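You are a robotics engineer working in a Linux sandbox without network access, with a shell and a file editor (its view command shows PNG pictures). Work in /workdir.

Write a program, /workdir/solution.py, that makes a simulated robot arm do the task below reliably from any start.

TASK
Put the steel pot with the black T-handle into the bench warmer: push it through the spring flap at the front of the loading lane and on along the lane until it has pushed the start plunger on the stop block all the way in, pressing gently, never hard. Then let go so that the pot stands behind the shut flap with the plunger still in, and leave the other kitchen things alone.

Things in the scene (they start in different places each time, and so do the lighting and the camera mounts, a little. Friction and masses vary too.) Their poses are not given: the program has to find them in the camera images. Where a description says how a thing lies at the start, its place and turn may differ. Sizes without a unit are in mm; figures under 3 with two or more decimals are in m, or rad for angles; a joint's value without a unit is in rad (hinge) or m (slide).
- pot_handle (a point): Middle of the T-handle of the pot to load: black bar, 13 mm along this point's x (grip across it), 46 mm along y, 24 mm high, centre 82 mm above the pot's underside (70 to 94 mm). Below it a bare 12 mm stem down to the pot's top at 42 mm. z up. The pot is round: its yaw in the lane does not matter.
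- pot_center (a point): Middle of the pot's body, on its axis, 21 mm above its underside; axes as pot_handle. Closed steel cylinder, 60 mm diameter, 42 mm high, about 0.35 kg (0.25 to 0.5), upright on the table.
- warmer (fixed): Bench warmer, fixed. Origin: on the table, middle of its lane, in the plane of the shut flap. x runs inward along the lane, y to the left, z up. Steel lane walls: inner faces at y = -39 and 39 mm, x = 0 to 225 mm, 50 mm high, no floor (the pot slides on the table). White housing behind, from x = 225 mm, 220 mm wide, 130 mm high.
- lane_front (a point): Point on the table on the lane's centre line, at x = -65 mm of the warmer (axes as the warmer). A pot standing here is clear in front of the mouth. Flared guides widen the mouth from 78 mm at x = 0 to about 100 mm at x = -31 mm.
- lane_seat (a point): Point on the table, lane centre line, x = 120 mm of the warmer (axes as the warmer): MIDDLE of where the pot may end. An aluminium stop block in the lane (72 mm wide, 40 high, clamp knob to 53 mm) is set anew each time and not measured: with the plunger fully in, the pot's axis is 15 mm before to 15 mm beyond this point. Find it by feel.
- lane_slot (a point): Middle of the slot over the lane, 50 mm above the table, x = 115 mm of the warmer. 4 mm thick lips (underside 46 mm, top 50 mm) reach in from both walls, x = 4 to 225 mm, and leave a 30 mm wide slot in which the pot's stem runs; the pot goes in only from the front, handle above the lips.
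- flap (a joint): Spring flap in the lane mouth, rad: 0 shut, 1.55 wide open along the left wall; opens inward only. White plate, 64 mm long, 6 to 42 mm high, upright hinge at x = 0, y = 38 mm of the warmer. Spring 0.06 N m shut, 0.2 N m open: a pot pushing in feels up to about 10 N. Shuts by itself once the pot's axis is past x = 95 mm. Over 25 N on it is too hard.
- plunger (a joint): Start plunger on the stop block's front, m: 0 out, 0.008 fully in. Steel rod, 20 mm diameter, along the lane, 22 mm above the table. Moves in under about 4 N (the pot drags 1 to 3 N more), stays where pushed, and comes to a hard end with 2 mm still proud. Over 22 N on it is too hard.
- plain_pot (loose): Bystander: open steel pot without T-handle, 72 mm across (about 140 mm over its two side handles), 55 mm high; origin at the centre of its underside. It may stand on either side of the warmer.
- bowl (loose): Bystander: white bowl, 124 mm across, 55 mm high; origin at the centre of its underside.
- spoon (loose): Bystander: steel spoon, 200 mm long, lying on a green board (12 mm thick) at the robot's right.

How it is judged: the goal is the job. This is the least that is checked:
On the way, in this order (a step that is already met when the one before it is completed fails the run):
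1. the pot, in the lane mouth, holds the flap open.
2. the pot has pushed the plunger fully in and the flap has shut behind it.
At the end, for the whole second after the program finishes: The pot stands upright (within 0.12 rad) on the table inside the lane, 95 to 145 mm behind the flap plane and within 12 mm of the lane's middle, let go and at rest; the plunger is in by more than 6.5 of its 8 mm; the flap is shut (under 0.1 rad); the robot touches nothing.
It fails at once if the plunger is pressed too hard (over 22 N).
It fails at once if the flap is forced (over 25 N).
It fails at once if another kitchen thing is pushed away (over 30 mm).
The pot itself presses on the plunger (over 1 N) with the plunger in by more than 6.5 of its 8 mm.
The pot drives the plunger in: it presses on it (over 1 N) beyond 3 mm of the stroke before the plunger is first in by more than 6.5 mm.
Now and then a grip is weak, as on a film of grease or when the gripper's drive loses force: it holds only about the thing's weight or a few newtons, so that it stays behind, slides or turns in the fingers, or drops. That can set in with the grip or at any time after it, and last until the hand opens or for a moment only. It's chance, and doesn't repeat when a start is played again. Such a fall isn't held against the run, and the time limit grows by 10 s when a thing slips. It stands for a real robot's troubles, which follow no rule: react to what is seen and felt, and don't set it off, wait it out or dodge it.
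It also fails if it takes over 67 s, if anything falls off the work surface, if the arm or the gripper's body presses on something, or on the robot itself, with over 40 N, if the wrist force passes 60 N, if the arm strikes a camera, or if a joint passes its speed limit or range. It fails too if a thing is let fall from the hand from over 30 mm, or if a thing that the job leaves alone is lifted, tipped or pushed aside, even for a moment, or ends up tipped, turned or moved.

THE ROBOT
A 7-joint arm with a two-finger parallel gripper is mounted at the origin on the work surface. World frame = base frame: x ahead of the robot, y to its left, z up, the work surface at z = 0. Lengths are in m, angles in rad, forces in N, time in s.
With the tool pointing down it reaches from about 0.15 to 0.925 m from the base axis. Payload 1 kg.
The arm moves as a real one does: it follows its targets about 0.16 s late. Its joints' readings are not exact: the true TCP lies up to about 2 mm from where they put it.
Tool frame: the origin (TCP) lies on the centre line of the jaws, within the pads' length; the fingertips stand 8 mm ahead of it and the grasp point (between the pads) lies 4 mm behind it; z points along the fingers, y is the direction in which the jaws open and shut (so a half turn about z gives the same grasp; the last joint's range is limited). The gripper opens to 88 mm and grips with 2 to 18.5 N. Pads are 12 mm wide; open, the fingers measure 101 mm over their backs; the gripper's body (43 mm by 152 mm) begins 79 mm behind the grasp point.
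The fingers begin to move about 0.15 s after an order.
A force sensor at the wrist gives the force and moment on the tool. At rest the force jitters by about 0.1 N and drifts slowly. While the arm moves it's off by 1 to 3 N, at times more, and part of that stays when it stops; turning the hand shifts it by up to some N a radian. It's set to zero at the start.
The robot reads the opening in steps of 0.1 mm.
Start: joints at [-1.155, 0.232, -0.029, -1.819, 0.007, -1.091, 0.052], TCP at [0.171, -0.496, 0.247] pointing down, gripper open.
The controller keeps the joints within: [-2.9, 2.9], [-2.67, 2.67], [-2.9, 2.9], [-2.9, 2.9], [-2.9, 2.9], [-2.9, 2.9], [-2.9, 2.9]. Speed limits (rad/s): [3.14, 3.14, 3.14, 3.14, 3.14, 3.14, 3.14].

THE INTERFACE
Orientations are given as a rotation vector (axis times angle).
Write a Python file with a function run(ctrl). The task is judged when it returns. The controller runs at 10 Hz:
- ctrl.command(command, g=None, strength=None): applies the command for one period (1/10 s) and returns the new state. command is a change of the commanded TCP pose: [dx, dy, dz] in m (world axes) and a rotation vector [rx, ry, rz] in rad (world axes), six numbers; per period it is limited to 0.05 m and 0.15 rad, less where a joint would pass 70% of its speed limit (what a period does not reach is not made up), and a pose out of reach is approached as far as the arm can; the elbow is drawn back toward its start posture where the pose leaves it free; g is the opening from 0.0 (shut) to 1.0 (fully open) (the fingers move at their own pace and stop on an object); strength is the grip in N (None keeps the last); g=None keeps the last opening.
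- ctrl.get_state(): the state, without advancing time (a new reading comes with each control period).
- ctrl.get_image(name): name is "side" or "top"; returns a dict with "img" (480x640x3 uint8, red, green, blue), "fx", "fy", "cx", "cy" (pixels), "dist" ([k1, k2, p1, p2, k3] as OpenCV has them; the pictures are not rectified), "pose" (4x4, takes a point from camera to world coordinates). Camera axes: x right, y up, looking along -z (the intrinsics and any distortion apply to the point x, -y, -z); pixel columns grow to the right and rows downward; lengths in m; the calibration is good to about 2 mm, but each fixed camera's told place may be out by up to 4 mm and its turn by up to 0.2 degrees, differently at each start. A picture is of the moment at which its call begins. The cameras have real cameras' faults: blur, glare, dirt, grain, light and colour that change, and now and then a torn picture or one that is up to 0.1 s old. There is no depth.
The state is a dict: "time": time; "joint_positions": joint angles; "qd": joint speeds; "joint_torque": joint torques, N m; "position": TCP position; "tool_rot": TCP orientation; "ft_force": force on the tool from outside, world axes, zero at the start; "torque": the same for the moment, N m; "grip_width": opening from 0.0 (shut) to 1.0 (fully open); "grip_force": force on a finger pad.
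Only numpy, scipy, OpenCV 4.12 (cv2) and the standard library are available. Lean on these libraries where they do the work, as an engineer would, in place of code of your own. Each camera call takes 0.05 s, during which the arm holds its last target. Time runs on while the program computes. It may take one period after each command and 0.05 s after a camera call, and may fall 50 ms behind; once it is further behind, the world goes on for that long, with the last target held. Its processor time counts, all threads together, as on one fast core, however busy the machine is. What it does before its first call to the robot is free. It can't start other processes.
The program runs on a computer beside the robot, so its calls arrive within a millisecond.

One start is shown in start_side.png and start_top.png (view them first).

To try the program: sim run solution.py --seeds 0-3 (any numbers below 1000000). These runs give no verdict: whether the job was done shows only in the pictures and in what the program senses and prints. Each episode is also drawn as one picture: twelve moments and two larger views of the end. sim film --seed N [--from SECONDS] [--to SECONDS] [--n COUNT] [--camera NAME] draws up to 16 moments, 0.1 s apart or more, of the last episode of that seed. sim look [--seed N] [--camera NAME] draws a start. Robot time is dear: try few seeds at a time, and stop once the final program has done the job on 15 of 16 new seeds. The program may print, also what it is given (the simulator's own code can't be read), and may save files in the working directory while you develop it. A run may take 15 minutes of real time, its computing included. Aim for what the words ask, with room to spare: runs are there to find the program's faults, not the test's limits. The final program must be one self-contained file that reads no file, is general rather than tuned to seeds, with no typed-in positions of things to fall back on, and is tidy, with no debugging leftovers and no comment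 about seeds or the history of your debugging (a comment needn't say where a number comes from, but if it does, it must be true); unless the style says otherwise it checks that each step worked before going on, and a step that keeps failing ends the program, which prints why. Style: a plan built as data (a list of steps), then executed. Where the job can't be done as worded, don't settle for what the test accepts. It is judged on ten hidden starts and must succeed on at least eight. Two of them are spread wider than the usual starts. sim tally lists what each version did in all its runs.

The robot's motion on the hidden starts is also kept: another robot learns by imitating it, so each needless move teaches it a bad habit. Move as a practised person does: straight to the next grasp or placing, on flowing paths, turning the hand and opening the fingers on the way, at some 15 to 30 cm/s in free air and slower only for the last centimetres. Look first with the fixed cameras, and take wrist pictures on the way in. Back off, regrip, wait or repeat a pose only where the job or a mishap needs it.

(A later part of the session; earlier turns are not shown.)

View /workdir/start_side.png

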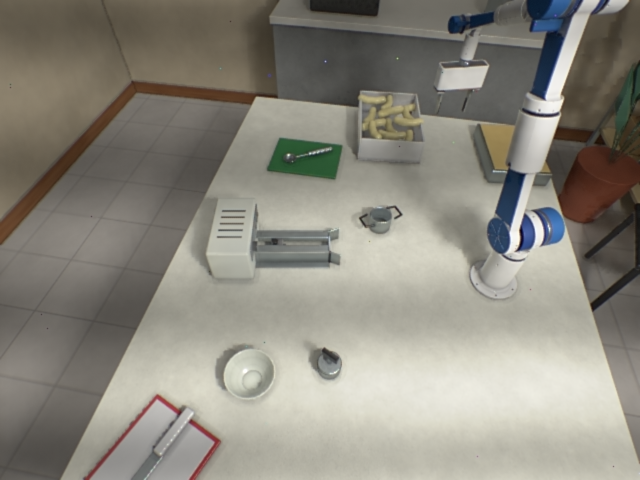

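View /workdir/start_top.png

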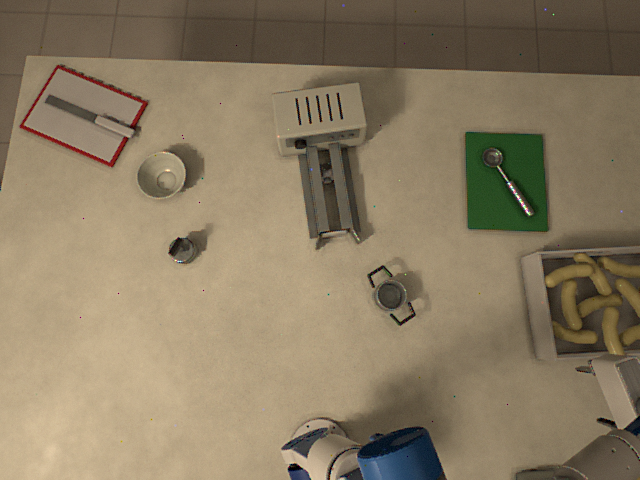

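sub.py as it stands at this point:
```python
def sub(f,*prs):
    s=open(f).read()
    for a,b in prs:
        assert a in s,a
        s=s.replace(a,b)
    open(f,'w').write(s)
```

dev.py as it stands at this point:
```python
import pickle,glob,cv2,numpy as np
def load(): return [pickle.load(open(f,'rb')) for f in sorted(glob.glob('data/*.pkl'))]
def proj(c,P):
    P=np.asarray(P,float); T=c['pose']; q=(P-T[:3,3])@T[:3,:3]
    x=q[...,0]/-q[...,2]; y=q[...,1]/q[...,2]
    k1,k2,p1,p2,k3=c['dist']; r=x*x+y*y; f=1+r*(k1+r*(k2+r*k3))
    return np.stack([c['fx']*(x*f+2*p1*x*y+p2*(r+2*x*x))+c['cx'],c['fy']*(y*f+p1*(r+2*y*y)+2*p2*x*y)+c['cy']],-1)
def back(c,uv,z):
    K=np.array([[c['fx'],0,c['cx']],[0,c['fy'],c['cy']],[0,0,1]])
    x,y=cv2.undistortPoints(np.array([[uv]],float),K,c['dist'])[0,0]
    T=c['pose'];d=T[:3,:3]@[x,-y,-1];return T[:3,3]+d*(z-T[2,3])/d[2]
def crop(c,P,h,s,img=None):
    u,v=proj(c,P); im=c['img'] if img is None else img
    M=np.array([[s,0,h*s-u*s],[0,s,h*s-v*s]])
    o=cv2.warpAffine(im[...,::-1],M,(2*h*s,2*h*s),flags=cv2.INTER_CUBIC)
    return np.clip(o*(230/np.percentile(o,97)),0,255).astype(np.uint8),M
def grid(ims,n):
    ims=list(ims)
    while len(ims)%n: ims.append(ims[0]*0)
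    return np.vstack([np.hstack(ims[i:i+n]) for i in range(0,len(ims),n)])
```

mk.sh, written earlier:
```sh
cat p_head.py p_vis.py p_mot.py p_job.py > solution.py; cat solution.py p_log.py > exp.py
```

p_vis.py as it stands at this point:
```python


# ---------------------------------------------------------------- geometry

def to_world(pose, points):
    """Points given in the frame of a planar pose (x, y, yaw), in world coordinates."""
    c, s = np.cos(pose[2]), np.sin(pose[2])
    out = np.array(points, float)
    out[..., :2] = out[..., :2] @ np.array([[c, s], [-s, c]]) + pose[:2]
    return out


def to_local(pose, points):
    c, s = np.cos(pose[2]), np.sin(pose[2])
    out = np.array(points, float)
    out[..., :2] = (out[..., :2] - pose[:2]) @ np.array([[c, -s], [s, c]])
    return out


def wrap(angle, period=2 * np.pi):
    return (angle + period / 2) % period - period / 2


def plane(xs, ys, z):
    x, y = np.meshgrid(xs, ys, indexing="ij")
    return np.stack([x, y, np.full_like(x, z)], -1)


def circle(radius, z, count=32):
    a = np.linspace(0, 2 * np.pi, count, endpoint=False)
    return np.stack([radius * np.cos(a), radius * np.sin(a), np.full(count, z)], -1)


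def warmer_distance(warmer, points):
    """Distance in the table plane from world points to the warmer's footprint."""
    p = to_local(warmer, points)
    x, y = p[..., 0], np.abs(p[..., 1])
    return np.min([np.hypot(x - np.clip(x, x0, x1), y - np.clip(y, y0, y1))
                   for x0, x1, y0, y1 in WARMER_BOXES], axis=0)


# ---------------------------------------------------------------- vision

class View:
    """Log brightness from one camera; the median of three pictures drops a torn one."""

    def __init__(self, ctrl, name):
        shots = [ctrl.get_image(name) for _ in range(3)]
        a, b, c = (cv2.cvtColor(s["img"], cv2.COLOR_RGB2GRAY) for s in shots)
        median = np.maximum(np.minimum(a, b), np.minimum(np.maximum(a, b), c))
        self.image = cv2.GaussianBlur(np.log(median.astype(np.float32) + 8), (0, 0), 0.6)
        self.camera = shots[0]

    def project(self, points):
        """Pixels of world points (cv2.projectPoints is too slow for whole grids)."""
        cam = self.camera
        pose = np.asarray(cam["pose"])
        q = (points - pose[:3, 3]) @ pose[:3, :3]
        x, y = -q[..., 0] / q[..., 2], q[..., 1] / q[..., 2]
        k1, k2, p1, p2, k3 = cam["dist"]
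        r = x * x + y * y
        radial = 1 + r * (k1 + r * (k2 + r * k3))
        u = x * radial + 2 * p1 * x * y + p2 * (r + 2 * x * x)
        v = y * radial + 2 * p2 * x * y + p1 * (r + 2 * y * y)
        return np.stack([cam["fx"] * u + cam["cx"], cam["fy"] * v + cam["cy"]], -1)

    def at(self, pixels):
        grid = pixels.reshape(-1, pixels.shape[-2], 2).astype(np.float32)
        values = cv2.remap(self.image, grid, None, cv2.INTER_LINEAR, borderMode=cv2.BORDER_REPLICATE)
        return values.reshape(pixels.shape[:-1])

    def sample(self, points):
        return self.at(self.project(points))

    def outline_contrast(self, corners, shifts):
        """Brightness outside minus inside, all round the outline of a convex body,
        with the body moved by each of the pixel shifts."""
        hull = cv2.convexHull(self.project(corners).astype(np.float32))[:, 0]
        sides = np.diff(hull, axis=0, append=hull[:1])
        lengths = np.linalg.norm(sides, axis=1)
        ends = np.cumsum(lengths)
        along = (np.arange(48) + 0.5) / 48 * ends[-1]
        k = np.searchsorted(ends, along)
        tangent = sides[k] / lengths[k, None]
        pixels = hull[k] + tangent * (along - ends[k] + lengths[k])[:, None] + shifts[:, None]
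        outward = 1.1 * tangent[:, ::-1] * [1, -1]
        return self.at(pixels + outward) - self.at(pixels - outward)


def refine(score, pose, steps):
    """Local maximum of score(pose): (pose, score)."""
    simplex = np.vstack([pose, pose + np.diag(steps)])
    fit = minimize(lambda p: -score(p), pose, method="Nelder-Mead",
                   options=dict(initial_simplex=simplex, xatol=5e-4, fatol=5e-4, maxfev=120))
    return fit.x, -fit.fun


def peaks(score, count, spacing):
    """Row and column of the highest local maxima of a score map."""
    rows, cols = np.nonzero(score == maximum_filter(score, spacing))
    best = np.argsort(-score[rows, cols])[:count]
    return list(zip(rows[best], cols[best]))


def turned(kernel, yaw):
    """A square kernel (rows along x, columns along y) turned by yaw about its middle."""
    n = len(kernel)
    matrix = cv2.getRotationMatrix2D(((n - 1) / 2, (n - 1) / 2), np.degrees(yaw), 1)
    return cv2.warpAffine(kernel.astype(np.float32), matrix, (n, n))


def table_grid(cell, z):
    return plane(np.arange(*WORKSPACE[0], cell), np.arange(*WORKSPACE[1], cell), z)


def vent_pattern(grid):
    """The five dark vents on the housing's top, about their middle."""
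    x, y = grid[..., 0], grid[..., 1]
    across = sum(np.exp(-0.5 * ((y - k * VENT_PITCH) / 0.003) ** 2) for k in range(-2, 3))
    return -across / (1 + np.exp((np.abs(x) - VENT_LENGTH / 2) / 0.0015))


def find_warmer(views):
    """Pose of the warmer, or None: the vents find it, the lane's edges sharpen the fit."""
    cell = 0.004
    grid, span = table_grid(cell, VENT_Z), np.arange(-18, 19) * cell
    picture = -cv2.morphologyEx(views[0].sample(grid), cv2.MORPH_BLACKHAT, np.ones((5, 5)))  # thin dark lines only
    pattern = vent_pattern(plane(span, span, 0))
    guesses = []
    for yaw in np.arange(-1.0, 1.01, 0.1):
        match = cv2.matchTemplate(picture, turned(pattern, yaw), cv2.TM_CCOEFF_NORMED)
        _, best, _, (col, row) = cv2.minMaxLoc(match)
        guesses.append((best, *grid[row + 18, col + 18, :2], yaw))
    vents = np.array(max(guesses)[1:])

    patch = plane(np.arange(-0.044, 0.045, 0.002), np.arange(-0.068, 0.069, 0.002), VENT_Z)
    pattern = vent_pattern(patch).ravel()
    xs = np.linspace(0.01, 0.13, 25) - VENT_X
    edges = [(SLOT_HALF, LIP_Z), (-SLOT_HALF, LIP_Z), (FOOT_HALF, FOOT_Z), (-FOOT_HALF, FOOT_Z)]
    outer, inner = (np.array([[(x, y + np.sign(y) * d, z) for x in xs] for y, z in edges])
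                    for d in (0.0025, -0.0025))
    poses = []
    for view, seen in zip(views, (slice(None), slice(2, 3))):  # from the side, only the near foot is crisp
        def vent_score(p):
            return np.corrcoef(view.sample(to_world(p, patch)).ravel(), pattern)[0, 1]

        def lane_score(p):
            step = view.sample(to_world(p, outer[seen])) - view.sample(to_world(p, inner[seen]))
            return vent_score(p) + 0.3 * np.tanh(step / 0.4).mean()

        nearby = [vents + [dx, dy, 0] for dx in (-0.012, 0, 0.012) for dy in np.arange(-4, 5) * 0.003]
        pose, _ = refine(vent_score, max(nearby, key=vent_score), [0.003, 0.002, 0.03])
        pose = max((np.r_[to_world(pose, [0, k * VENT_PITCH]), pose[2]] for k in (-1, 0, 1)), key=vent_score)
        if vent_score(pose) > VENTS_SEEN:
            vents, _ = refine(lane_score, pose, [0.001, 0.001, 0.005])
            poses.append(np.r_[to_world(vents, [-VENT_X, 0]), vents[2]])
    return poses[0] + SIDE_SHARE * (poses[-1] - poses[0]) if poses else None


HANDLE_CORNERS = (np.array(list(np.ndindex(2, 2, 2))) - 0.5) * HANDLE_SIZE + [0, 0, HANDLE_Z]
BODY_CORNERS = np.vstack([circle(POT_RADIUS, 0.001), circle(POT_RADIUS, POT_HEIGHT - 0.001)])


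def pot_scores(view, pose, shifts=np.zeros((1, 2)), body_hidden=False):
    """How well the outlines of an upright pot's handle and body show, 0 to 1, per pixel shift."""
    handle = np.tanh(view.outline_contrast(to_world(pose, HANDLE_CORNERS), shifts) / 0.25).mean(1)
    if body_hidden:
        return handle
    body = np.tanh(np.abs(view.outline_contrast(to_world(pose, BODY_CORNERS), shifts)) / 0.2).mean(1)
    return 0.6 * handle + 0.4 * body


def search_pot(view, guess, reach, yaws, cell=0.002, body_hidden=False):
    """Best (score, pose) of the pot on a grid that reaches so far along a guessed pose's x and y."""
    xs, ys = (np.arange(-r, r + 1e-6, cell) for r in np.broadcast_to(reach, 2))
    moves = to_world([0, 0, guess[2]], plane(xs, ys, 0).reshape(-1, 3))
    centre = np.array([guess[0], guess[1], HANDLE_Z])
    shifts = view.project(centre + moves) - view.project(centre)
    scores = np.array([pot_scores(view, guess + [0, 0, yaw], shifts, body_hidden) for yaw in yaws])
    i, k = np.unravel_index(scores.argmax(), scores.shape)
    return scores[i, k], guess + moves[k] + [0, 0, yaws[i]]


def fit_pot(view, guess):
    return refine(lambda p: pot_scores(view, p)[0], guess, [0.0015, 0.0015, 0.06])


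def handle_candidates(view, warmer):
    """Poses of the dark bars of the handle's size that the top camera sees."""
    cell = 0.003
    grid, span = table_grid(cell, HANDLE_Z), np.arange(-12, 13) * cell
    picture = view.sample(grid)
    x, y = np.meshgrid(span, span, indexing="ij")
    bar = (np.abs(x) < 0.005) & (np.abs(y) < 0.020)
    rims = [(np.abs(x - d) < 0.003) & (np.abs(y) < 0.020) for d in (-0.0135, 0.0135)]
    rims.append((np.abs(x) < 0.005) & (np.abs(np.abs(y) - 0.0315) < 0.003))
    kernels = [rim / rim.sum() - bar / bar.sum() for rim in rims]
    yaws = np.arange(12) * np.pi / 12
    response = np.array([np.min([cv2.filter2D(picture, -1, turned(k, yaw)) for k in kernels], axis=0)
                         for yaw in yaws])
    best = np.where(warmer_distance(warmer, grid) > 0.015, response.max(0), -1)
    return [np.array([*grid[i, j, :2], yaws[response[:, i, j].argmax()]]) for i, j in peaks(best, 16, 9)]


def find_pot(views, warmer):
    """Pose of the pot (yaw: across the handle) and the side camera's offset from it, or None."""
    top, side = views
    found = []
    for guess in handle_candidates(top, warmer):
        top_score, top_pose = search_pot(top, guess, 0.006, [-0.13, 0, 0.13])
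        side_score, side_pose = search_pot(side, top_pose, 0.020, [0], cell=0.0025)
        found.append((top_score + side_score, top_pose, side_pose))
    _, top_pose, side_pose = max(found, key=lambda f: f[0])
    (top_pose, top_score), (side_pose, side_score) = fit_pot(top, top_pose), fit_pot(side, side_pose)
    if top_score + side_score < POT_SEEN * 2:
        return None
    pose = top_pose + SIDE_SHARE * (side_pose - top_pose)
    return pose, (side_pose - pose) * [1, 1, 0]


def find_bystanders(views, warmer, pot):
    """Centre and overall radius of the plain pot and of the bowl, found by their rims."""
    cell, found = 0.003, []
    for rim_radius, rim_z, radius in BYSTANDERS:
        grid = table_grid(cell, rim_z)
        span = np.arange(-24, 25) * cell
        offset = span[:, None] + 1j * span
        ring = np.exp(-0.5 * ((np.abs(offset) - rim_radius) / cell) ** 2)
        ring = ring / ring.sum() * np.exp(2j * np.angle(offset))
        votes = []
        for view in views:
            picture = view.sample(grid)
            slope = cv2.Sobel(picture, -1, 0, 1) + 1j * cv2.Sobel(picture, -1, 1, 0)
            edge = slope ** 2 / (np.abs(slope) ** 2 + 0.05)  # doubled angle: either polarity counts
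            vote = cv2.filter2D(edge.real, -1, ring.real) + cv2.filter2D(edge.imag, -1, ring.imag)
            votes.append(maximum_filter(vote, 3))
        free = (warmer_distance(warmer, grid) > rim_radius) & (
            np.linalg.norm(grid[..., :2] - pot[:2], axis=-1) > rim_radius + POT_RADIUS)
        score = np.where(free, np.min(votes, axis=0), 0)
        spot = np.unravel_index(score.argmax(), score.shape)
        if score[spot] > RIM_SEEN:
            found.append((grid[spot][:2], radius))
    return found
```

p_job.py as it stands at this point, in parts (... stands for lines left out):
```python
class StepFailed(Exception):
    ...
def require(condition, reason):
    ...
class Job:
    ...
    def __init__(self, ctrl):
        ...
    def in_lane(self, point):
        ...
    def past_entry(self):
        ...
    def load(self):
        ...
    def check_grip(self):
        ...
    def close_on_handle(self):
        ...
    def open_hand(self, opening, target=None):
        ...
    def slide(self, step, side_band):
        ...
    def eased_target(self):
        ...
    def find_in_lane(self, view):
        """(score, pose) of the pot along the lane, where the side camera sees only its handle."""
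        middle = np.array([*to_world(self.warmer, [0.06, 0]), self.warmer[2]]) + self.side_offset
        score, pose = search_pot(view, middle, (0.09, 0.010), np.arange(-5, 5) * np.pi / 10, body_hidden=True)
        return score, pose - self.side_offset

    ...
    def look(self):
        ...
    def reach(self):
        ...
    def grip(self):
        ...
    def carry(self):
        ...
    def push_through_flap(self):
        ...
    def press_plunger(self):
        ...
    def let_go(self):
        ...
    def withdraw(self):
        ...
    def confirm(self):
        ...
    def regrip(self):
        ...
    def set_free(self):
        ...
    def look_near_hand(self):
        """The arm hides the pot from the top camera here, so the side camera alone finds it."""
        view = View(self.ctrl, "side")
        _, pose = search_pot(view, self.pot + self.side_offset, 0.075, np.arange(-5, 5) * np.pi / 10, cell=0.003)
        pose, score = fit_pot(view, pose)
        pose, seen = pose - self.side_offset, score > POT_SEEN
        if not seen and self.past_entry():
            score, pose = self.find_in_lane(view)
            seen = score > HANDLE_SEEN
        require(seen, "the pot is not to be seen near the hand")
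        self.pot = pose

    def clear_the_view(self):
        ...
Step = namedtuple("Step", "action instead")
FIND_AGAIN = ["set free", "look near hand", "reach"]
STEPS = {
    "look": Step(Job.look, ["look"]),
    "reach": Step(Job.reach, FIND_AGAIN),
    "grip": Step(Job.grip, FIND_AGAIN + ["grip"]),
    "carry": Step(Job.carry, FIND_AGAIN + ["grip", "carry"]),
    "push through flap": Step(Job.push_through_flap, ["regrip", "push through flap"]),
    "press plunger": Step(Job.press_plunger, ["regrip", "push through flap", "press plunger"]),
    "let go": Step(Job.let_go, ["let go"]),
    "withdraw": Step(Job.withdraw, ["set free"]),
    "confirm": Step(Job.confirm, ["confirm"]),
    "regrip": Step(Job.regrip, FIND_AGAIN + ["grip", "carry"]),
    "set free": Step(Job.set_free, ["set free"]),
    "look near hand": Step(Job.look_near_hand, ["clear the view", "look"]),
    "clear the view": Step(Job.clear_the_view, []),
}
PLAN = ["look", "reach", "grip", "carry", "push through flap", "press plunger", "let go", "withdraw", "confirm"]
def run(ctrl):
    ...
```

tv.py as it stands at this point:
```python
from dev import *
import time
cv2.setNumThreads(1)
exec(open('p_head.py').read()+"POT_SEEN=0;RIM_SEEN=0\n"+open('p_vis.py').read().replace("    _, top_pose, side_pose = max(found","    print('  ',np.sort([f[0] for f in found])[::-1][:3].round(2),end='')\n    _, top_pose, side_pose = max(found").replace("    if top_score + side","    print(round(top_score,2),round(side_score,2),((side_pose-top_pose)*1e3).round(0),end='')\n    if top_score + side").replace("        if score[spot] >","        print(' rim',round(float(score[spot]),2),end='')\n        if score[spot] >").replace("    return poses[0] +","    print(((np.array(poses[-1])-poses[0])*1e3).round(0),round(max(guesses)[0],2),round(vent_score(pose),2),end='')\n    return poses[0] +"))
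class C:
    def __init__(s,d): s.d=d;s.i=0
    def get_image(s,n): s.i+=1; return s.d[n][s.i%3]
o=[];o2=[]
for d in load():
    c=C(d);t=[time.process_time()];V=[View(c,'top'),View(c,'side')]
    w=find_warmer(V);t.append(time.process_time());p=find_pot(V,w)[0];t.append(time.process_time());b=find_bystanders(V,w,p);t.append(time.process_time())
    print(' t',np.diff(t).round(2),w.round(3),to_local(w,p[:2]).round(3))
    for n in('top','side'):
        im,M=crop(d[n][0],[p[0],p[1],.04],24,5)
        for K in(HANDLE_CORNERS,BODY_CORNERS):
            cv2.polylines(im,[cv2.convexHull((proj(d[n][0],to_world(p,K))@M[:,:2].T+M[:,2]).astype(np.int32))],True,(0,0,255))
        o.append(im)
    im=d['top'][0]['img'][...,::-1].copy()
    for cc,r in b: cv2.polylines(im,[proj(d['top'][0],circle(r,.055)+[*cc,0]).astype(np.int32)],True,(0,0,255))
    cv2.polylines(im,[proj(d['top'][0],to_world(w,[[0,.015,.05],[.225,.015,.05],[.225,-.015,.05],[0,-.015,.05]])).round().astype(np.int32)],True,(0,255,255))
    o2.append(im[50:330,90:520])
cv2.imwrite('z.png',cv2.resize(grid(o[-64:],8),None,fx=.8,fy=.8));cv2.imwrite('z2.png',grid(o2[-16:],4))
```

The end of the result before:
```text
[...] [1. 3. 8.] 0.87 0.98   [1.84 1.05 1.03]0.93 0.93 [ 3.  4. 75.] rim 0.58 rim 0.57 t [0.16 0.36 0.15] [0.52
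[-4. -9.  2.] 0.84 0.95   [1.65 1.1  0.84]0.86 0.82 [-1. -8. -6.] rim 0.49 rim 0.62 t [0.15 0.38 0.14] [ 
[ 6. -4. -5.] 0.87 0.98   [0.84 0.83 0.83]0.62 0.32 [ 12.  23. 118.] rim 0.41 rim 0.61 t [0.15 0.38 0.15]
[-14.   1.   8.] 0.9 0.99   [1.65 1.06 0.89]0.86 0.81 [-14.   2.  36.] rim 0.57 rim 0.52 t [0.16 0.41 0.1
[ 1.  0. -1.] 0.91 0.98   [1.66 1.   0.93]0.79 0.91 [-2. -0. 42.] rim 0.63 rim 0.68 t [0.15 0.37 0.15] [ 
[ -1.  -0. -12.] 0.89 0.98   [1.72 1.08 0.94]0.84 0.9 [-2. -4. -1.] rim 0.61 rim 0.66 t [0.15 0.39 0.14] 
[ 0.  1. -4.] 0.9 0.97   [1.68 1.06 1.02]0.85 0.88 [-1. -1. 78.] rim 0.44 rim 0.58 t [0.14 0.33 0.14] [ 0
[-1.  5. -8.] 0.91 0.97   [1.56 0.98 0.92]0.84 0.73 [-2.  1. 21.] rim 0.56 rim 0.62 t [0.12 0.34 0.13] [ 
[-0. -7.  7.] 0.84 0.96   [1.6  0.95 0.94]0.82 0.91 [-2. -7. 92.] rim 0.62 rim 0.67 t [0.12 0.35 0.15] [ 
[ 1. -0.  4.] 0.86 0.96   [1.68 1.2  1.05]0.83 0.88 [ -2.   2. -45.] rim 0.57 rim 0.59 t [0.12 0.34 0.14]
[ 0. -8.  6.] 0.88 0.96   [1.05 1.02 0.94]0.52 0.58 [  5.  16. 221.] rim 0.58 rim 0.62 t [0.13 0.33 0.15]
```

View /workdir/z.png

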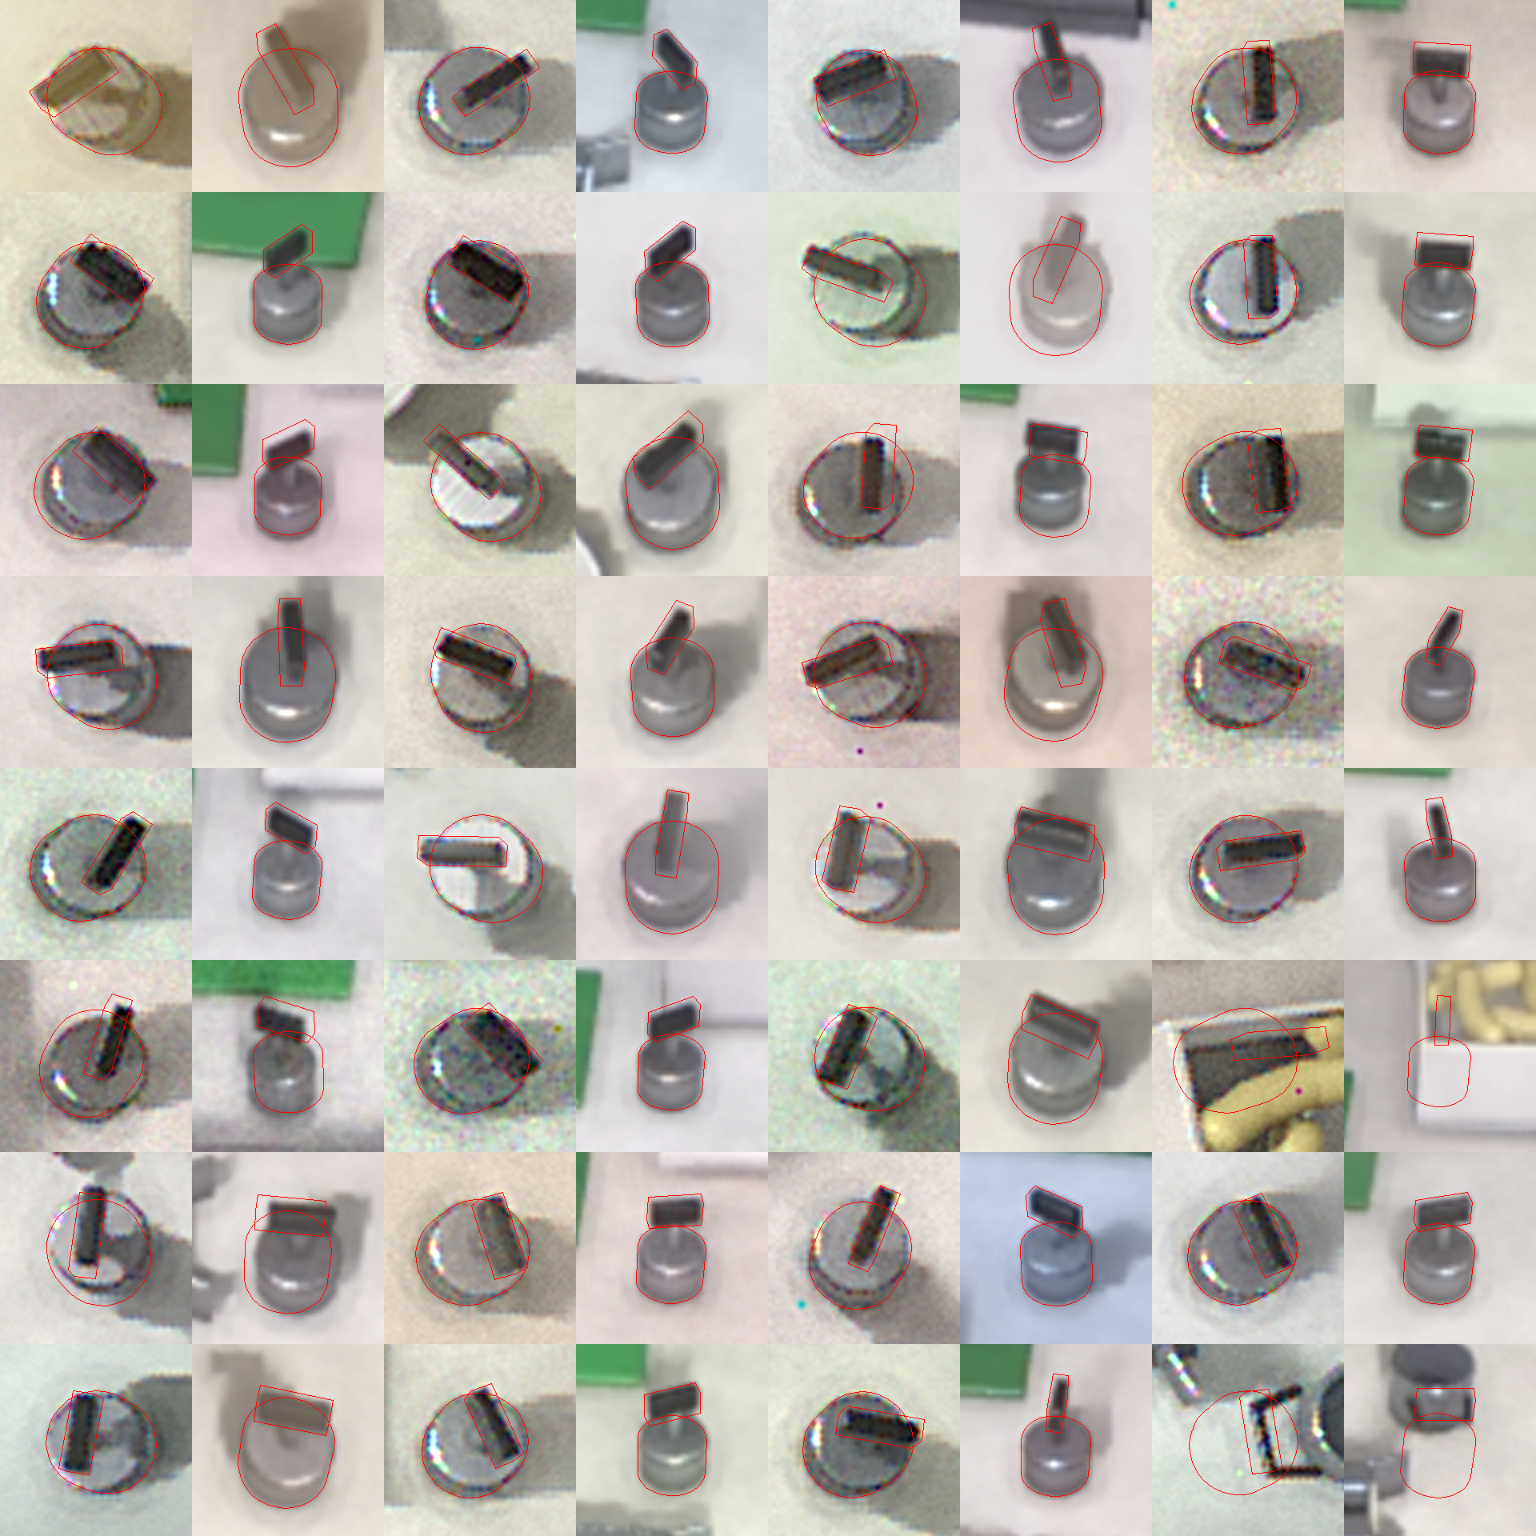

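```bash
cd /workdir; python3 - <<'E'
s=open('p_vis.py').read()
a=s.index('class View:');b=s.index('    def project')
s=s[:a]+'''class View:
    """Log brightness from one camera, and the direction of its slope, which faint edges show
    as well as strong ones. The median of three pictures drops a torn one."""

    def __init__(self, ctrl, name):
        shots = [ctrl.get_image(name) for _ in range(3)]
        a, b, c = (cv2.cvtColor(s["img"], cv2.COLOR_RGB2GRAY) for s in shots)
        median = np.maximum(np.minimum(a, b), np.minimum(np.maximum(a, b), c))
        self.image = cv2.GaussianBlur(np.log(median.astype(np.float32) + 8), (0, 0), 0.6)
        du, dv = cv2.Sobel(self.image, -1, 1, 0), cv2.Sobel(self.image, -1, 0, 1)
        size = np.sqrt(du * du + dv * dv + 0.2 ** 2)
        self.slope = du / size, dv / size
        self.camera = shots[0]

'''+s[b:]
a=s.index('    def at(self');b=s.index('def refine')
s=s[:a]+'''    def sample(self, points):
        return read(self.image, self.project(points))

    def outline(self, corners):
        """Pixels evenly spread round the outline of a convex body, and its outward normals there."""
        hull = cv2.convexHull(self.project(corners).astype(np.float32))[:, 0]
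        sides = np.diff(hull, axis=0, append=hull[:1])
        lengths = np.linalg.norm(sides, axis=1)
        ends = np.cumsum(lengths)
        along = (np.arange(40) + 0.5) / 40 * ends[-1]
        k = np.searchsorted(ends, along)
        tangent = sides[k] / lengths[k, None]
        return hull[k] + tangent * (along - ends[k] + lengths[k])[:, None], tangent[:, ::-1] * [1, -1]

    def contrast(self, corners):
        """Brightness outside minus inside, round an outline."""
        pixels, normals = self.outline(corners)
        return read(self.image, pixels + 1.1 * normals) - read(self.image, pixels - 1.1 * normals)

    def slope_across(self, corners, shifts):
        """The slope's direction, outward and along an outline that is moved by each of the pixel shifts."""
        pixels, normals = self.outline(corners)
        du, dv = (read(part, pixels + shifts[:, None]) for part in self.slope)
        return du * normals[:, 0] + dv * normals[:, 1], du * normals[:, 1] - dv * normals[:, 0]

    def rim_votes(self, radius, z, cell):
        """For each cell of the table grid, how much of a level circle round it shows as an edge."""
        span = np.arange(-int(radius / cell) - 3, int(radius / cell) + 4) * cell
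        offset = span[:, None] + 1j * span
        ring = np.exp(-0.5 * ((np.abs(offset) - radius) / cell) ** 2)
        ring = ring / ring.sum() * np.exp(2j * np.angle(offset))
        picture = self.sample(table_grid(cell, z))
        slope = cv2.Sobel(picture, -1, 0, 1) + 1j * cv2.Sobel(picture, -1, 1, 0)
        edge = slope ** 2 / (np.abs(slope) ** 2 + 0.05)  # doubled angle: either polarity counts
        return cv2.filter2D(edge.real, -1, ring.real) + cv2.filter2D(edge.imag, -1, ring.imag)


def read(image, pixels):
    grid = pixels.reshape(-1, pixels.shape[-2], 2).astype(np.float32)
    values = cv2.remap(image, grid, None, cv2.INTER_LINEAR, borderMode=cv2.BORDER_REPLICATE)
    return values.reshape(pixels.shape[:-1])


'''+s[b:]
a=s.index('def turned');
a=s.index('def pot_scores')
s=s[:a]+'''ALL_YAWS = np.arange(-6, 6) * np.pi / 12


def search_pot(view, guess, reach, yaws, body_hidden=False):
    """Best (score, pose) of an upright pot on a grid that reaches so far along a guessed pose's x and y.

    The score, at most 1, tells how well the edges follow the outlines of the dark handle and of the body.
    """
    xs, ys = (np.arange(-r, r + 1e-6, 0.0025) for r in np.broadcast_to(reach, 2))
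    moves = to_world([0, 0, guess[2]], plane(xs, ys, 0).reshape(-1, 3))
    centre = np.array([guess[0], guess[1], HANDLE_Z])
    shifts = view.project(centre + moves) - view.project(centre)
    scores = []
    for yaw in yaws:
        outward, _ = view.slope_across(to_world(guess + [0, 0, yaw], HANDLE_CORNERS), shifts)
        scores.append(outward.mean(1))
    scores = np.array(scores)
    if not body_hidden:
        outward, along = view.slope_across(to_world(guess, BODY_CORNERS), shifts)
        scores = (scores + (outward ** 2 - along ** 2).mean(1)) / 2
    i, k = np.unravel_index(scores.argmax(), scores.shape)
    return scores[i, k], guess + moves[k] + [0, 0, yaws[i]]


def fit_pot(view, guess):
    """The pose near a guess at which the pot's outlines have the most contrast."""
    def contrast(pose):
        handle, body = (view.contrast(to_world(pose, part)) for part in (HANDLE_CORNERS, BODY_CORNERS))
        return 0.6 * np.tanh(handle / 0.25).mean() + 0.4 * np.tanh(np.abs(body) / 0.2).mean()

    return refine(contrast, guess, [0.0015, 0.0015, 0.06])[0]


def find_pot(views, warmer):
    """Pose of the pot (yaw: across the handle) and the side camera's offset from it, or None."""
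    top, side = views
    cell = 0.003
    grid = table_grid(cell, POT_HEIGHT)
    top_votes, side_votes = (view.rim_votes(POT_RADIUS - 0.001, POT_HEIGHT - 0.002, cell) for view in views)
    votes = np.where(warmer_distance(warmer, grid) > 0.015, top_votes + maximum_filter(side_votes, 7), -1)
    found = []
    for spot in peaks(votes, 10, 9):
        top_score, top_pose = search_pot(top, grid[spot] * [1, 1, 0], 0.0075, ALL_YAWS)
        side_score, side_pose = search_pot(side, top_pose, 0.020, [-0.15, 0, 0.15])
        found.append(((top_score + side_score) / 2, top_pose, side_pose))
    score, top_pose, side_pose = max(found, key=lambda f: f[0])
    if score < POT_SEEN:
        return None
    top_pose, side_pose = fit_pot(top, top_pose), fit_pot(side, side_pose)
    pose = top_pose + SIDE_SHARE * (side_pose - top_pose)
    return pose, (side_pose - pose) * [1, 1, 0]


def find_bystanders(views, warmer, pot):
    """Centre and overall radius of the plain pot and of the bowl, found by their rims."""
    cell, found = 0.003, []
    grid = table_grid(cell, 0)[..., :2]
    room = np.minimum(warmer_distance(warmer, grid), np.linalg.norm(grid - pot[:2], axis=-1) - POT_RADIUS)
    for rim_radius, rim_z, radius in BYSTANDERS:
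        votes = [maximum_filter(view.rim_votes(rim_radius, rim_z, cell), 5) for view in views]
        score = np.where(room > rim_radius, np.min(votes, axis=0) + 0.1 * votes[0], 0)
        spot = np.unravel_index(score.argmax(), score.shape)
        if score[spot] > RIM_SEEN:
            found.append((grid[spot], radius))
    return found
'''
s=s.replace("[0, 0, POT_HEIGHT])\n\n\nALL","X").replace("POT_HEIGHT - 0.001)])\n\n\nALL_YAWS","POT_HEIGHT - 0.001)])\nALL_YAWS").replace(" + 0.1 * votes[0]","")
open('p_vis.py','w').write(s)
from sub import sub
sub('p_job.py',("""        _, pose = search_pot(view, self.pot + self.side_offset, 0.075, np.arange(-5, 5) * np.pi / 10, cell=0.003)
        pose, score = fit_pot(view, pose)
        pose, seen = pose - self.side_offset""","""        score, pose = search_pot(view, self.pot + self.side_offset, 0.075, ALL_YAWS)
        pose, seen = fit_pot(view, pose) - self.side_offset"""),("np.arange(-5, 5) * np.pi / 10","ALL_YAWS"))
E
cat > tv.py <<'E'
from dev import *
import time
cv2.setNumThreads(1)
exec(open('p_head.py').read()+"POT_SEEN=0\n"+open('p_vis.py').read().replace("    if score < POT_SEEN","    sc=np.array([f[0] for f in found]);print('rank',sc.argmax(),np.sort(sc)[::-1][:2].round(2),'side %.2f'%search_pot(side,side_pose,.005,[0])[0],end=' ')\n    if score < POT_SEEN").replace("    pose = top_pose +","    print(((side_pose-top_pose)*1e3).round(0),end='')\n    pose = top_pose +").replace("        if score[spot] >","        print(' rim',round(float(score[spot]),2),end='')\n        if score[spot] >"))
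class C:
    def __init__(s,d): s.d=d;s.i=0
    def get_image(s,n): s.i+=1; return s.d[n][s.i%3]
o=[];o2=[]
for d in load():
    c=C(d);t=[time.process_time()];V=[View(c,'top'),View(c,'side')]
    w=find_warmer(V);t.append(time.process_time());p=find_pot(V,w)[0];t.append(time.process_time());b=find_bystanders(V,w,p);t.append(time.process_time())
    print(' t',np.diff(t).round(2))
    for n in('top','side'):
        im,M=crop(d[n][0],[p[0],p[1],.04],24,4)
        for K in(HANDLE_CORNERS,BODY_CORNERS):
            cv2.polylines(im,[cv2.convexHull((proj(d[n][0],to_world(p,K))@M[:,:2].T+M[:,2]).astype(np.int32))],True,(0,0,255))
        o.append(im)
    im=d['top'][0]['img'][...,::-1].copy()
    for cc,r in b: cv2.polylines(im,[proj(d['top'][0],circle(r,.055)+[*cc,0]).astype(np.int32)],True,(0,0,255),2)
    cv2.polylines(im,[proj(d['top'][0],to_world(w,[[0,.015,.05],[.225,.015,.05],[.225,-.015,.05],[0,-.015,.05]])).round().astype(np.int32)],True,(0,255,255))
    o2.append(cv2.resize(im[50:330,90:520],None,fx=.7,fy=.7))
cv2.imwrite('z.png',grid(o[-64:],8));cv2.imwrite('z2.png',grid(o2[-48:],6))
E
sh mk.sh; OMP_NUM_THREADS=1 python3 tv.py
```

View /workdir/z.png

View /workdir/z2.png

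```text
rank 1 [0.81 0.54] side 0.83 [ -6.   2. -62.] rim 0.56 rim 0.64 t [0.18 0.19 0.15]
rank 2 [0.72 0.63] side 0.74 [ 1. -7. 13.] rim 0.63 rim 0.63 t [0.16 0.19 0.15]
rank 1 [0.8  0.59] side 0.80 [  2.   7. -72.] rim 0.61 rim 0.6 t [0.16 0.2  0.15]
rank 1 [0.77 0.62] side 0.80 [  1.   2. 144.] rim 0.57 rim 0.57 t [0.17 0.19 0.15]
rank 1 [0.79 0.56] side 0.83 [-3. -1. 10.] rim 0.59 rim 0.63 t [0.15 0.19 0.15]
rank 1 [0.65 0.58] side 0.75 [  2.   3. 181.] rim 0.66 rim 0.58 t [0.16 0.21 0.15]
rank 1 [0.82 0.65] side 0.82 [ 0.  3. 20.] rim 0.61 rim 0.61 t [0.17 0.2  0.15]
rank 1 [0.76 0.53] side 0.78 [  2.   1. -36.] rim 0.62 rim 0.59 t [0.17 0.2  0.15]
rank 1 [0.83 0.66] side 0.86 [-2. -4. 26.] rim 0.55 rim 0.61 t [0.17 0.21 0.16]
rank 1 [0.78 0.58] side 0.82 [-3.  8. -6.] rim 0.59 rim 0.55 t [0.16 0.19 0.15]
rank 1 [0.69 0.55] side 0.75 [  -5.    5. -214.] rim 0.55 rim 0.58 t [0.16 0.2  0.15]
rank 4 [0.71 0.48] side 0.79 [ 7. -1. 40.] rim 0.5 rim 0.53 t [0.17 0.21 0.15]
rank 2 [0.7  0.58] side 0.76 [ 0. -0. 13.] rim 0.53 rim 0.67 t [0.16 0.19 0.15]
rank 1 [0.69 0.51] side 0.75 [-5. -3. 35.] rim 0.5 rim 0.6 t [0.17 0.21 0.15]
rank 1 [0.7  0.51] side 0.82 [   2.   -2. -158.] rim 0.51 rim 0.58 t [0.18 0.21 0.16]
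rank 1 [0.67 0.52] side 0.74 [  -1.    3. -163.] rim 0.57 rim 0.66 t [0.17 0.18 0.15]
rank 1 [0.7  0.54] side 0.68 [ -5.  -5. -89.] rim 0.53 rim 0.6 t [0.15 0.16 0.11]
rank 1 [0.79 0.58] side 0.83 [  -1.   -4. -117.] rim 0.6 rim 0.63 t [0.11 0.13 0.11]
rank 0 [0.83 0.52] side 0.85 [ -3.  -8. -69.] rim 0.63 rim 0.54 t [0.13 0.16 0.14]
rank 1 [0.81 0.63] side 0.83 [  3.   7. 105.] rim 0.56 rim 0.64 t [0.16 0.18 0.14]
rank 1 [0.79 0.6 ] side 0.80 [ 3. -0. 63.] rim 0.57 rim 0.65 t [0.15 0.18 0.14]
rank 1 [0.86 0.6 ] side 0.84 [ 1. -3. 28.] rim 0.64 rim 0.41 t [0.16 0.2  0.13]
rank 4 [0.73 0.51] side 0.80 [-8. -9. 22.] rim 0.56 rim 0.51 t [0.15 0.18 0.13]
rank 1 [0.79 0.68] side 0.81 [ -1.   7. 183.] rim 0.65 rim 0.6 t [0.16 0.17 0.1 ]
rank 1 [0.85 0.55] side 0.85 [-1. 12. 64.] rim 0.49 rim 0.63 t [0.1  0.13 0.11]
rank 1 [0.69 0.51] side 0.80 [ 3.  4. 83.] rim 0.6 rim 0.57 t [0.09 0.13 0.1 ]
rank 1 [0.75 0.58] side 0.84 [ 12. -13. -24.] rim 0.68 rim 0.56 t [0.09 0.12 0.1 ]
rank 1 [0.83 0.69] side 0.82 [  7.   3. -14.] rim 0.65 rim 0.63 t [0.1  0.12 0.11]
rank 4 [0.76 0.68] side 0.81 [ -4.  -4. -34.] rim 0.64 rim 0.64 t [0.18 0.2  0.17]
rank 2 [0.71 0.45] side 0.76 [ 0.  2. 13.] rim 0.35 rim 0.65 t [0.16 0.2  0.15]
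rank 1 [0.72 0.52] side 0.81 [ -2.  -8. -84.] rim 0.59 rim 0.66 t [0.16 0.19 0.14]
rank 1 [0.81 0.53] side 0.84 [ 1. -2. 55.] rim 0.69 rim 0.58 t [0.11 0.15 0.11]
rank 1 [0.8  0.63] side 0.85 [ 2.  1. 95.] rim 0.62 rim 0.6 t [0.1  0.14 0.11]
rank 1 [0.69 0.45] side 0.80 [  5.  -3. 155.] rim 0.58 rim 0.58 t [0.1  0.17 0.15]
rank 1 [0.76 0.52] side 0.86 [ 4. -4. 68.] rim 0.53 rim 0.62 t [0.14 0.2  0.16]
rank 1 [0.79 0.62] side 0.85 [-3.  5. 18.] rim 0.54 rim 0.57 t [0.13 0.16 0.13]
rank 1 [0.79 0.71] side 0.85 [ 10.   9. -42.] rim 0.64 rim 0.62 t [0.12 0.2  0.14]
rank 1 [0.84 0.63] side 0.87 [ 3.  4. 97.] rim 0.58 rim 0.57 t [0.1  0.15 0.11]
rank 0 [0.76 0.47] side 0.80 [-1. -8. 30.] rim 0.52 rim 0.62 t [0.11 0.18 0.11]
rank 3 [0.71 0.53] side 0.83 [  2.  -6. -56.] rim 0.41 rim 0.61 t [0.1  0.13 0.12]
rank 1 [0.69 0.51] side 0.83 [-13.   2.  71.] rim 0.57 rim 0.59 t [0.12 0.16 0.12]
rank 1 [0.83 0.52] side 0.86 [-1.  1. 88.] rim 0.63 rim 0.68 t [0.1  0.15 0.11]
rank 2 [0.75 0.59] side 0.81 [-1. -4. 22.] rim 0.61 rim 0.66 t [0.13 0.15 0.14]
rank 1 [0.86 0.65] side 0.85 [-1. -1. 43.] rim 0.44 rim 0.58 t [0.11 0.15 0.12]
rank 1 [0.74 0.55] side 0.77 [-2.  0. 23.] rim 0.56 rim 0.62 t [0.14 0.14 0.17]
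rank 1 [0.79 0.67] side 0.84 [ -1.  -7. 114.] rim 0.62 rim 0.67 t [0.15 0.2  0.15]
rank 1 [0.8  0.59] side 0.86 [-2.  1. 11.] rim 0.57 rim 0.59 t [0.15 0.2  0.17]
rank 1 [0.72 0.5 ] side 0.82 [ 1. -5. -4.] rim 0.58 rim 0.62 t [0.12 0.17 0.12]
```

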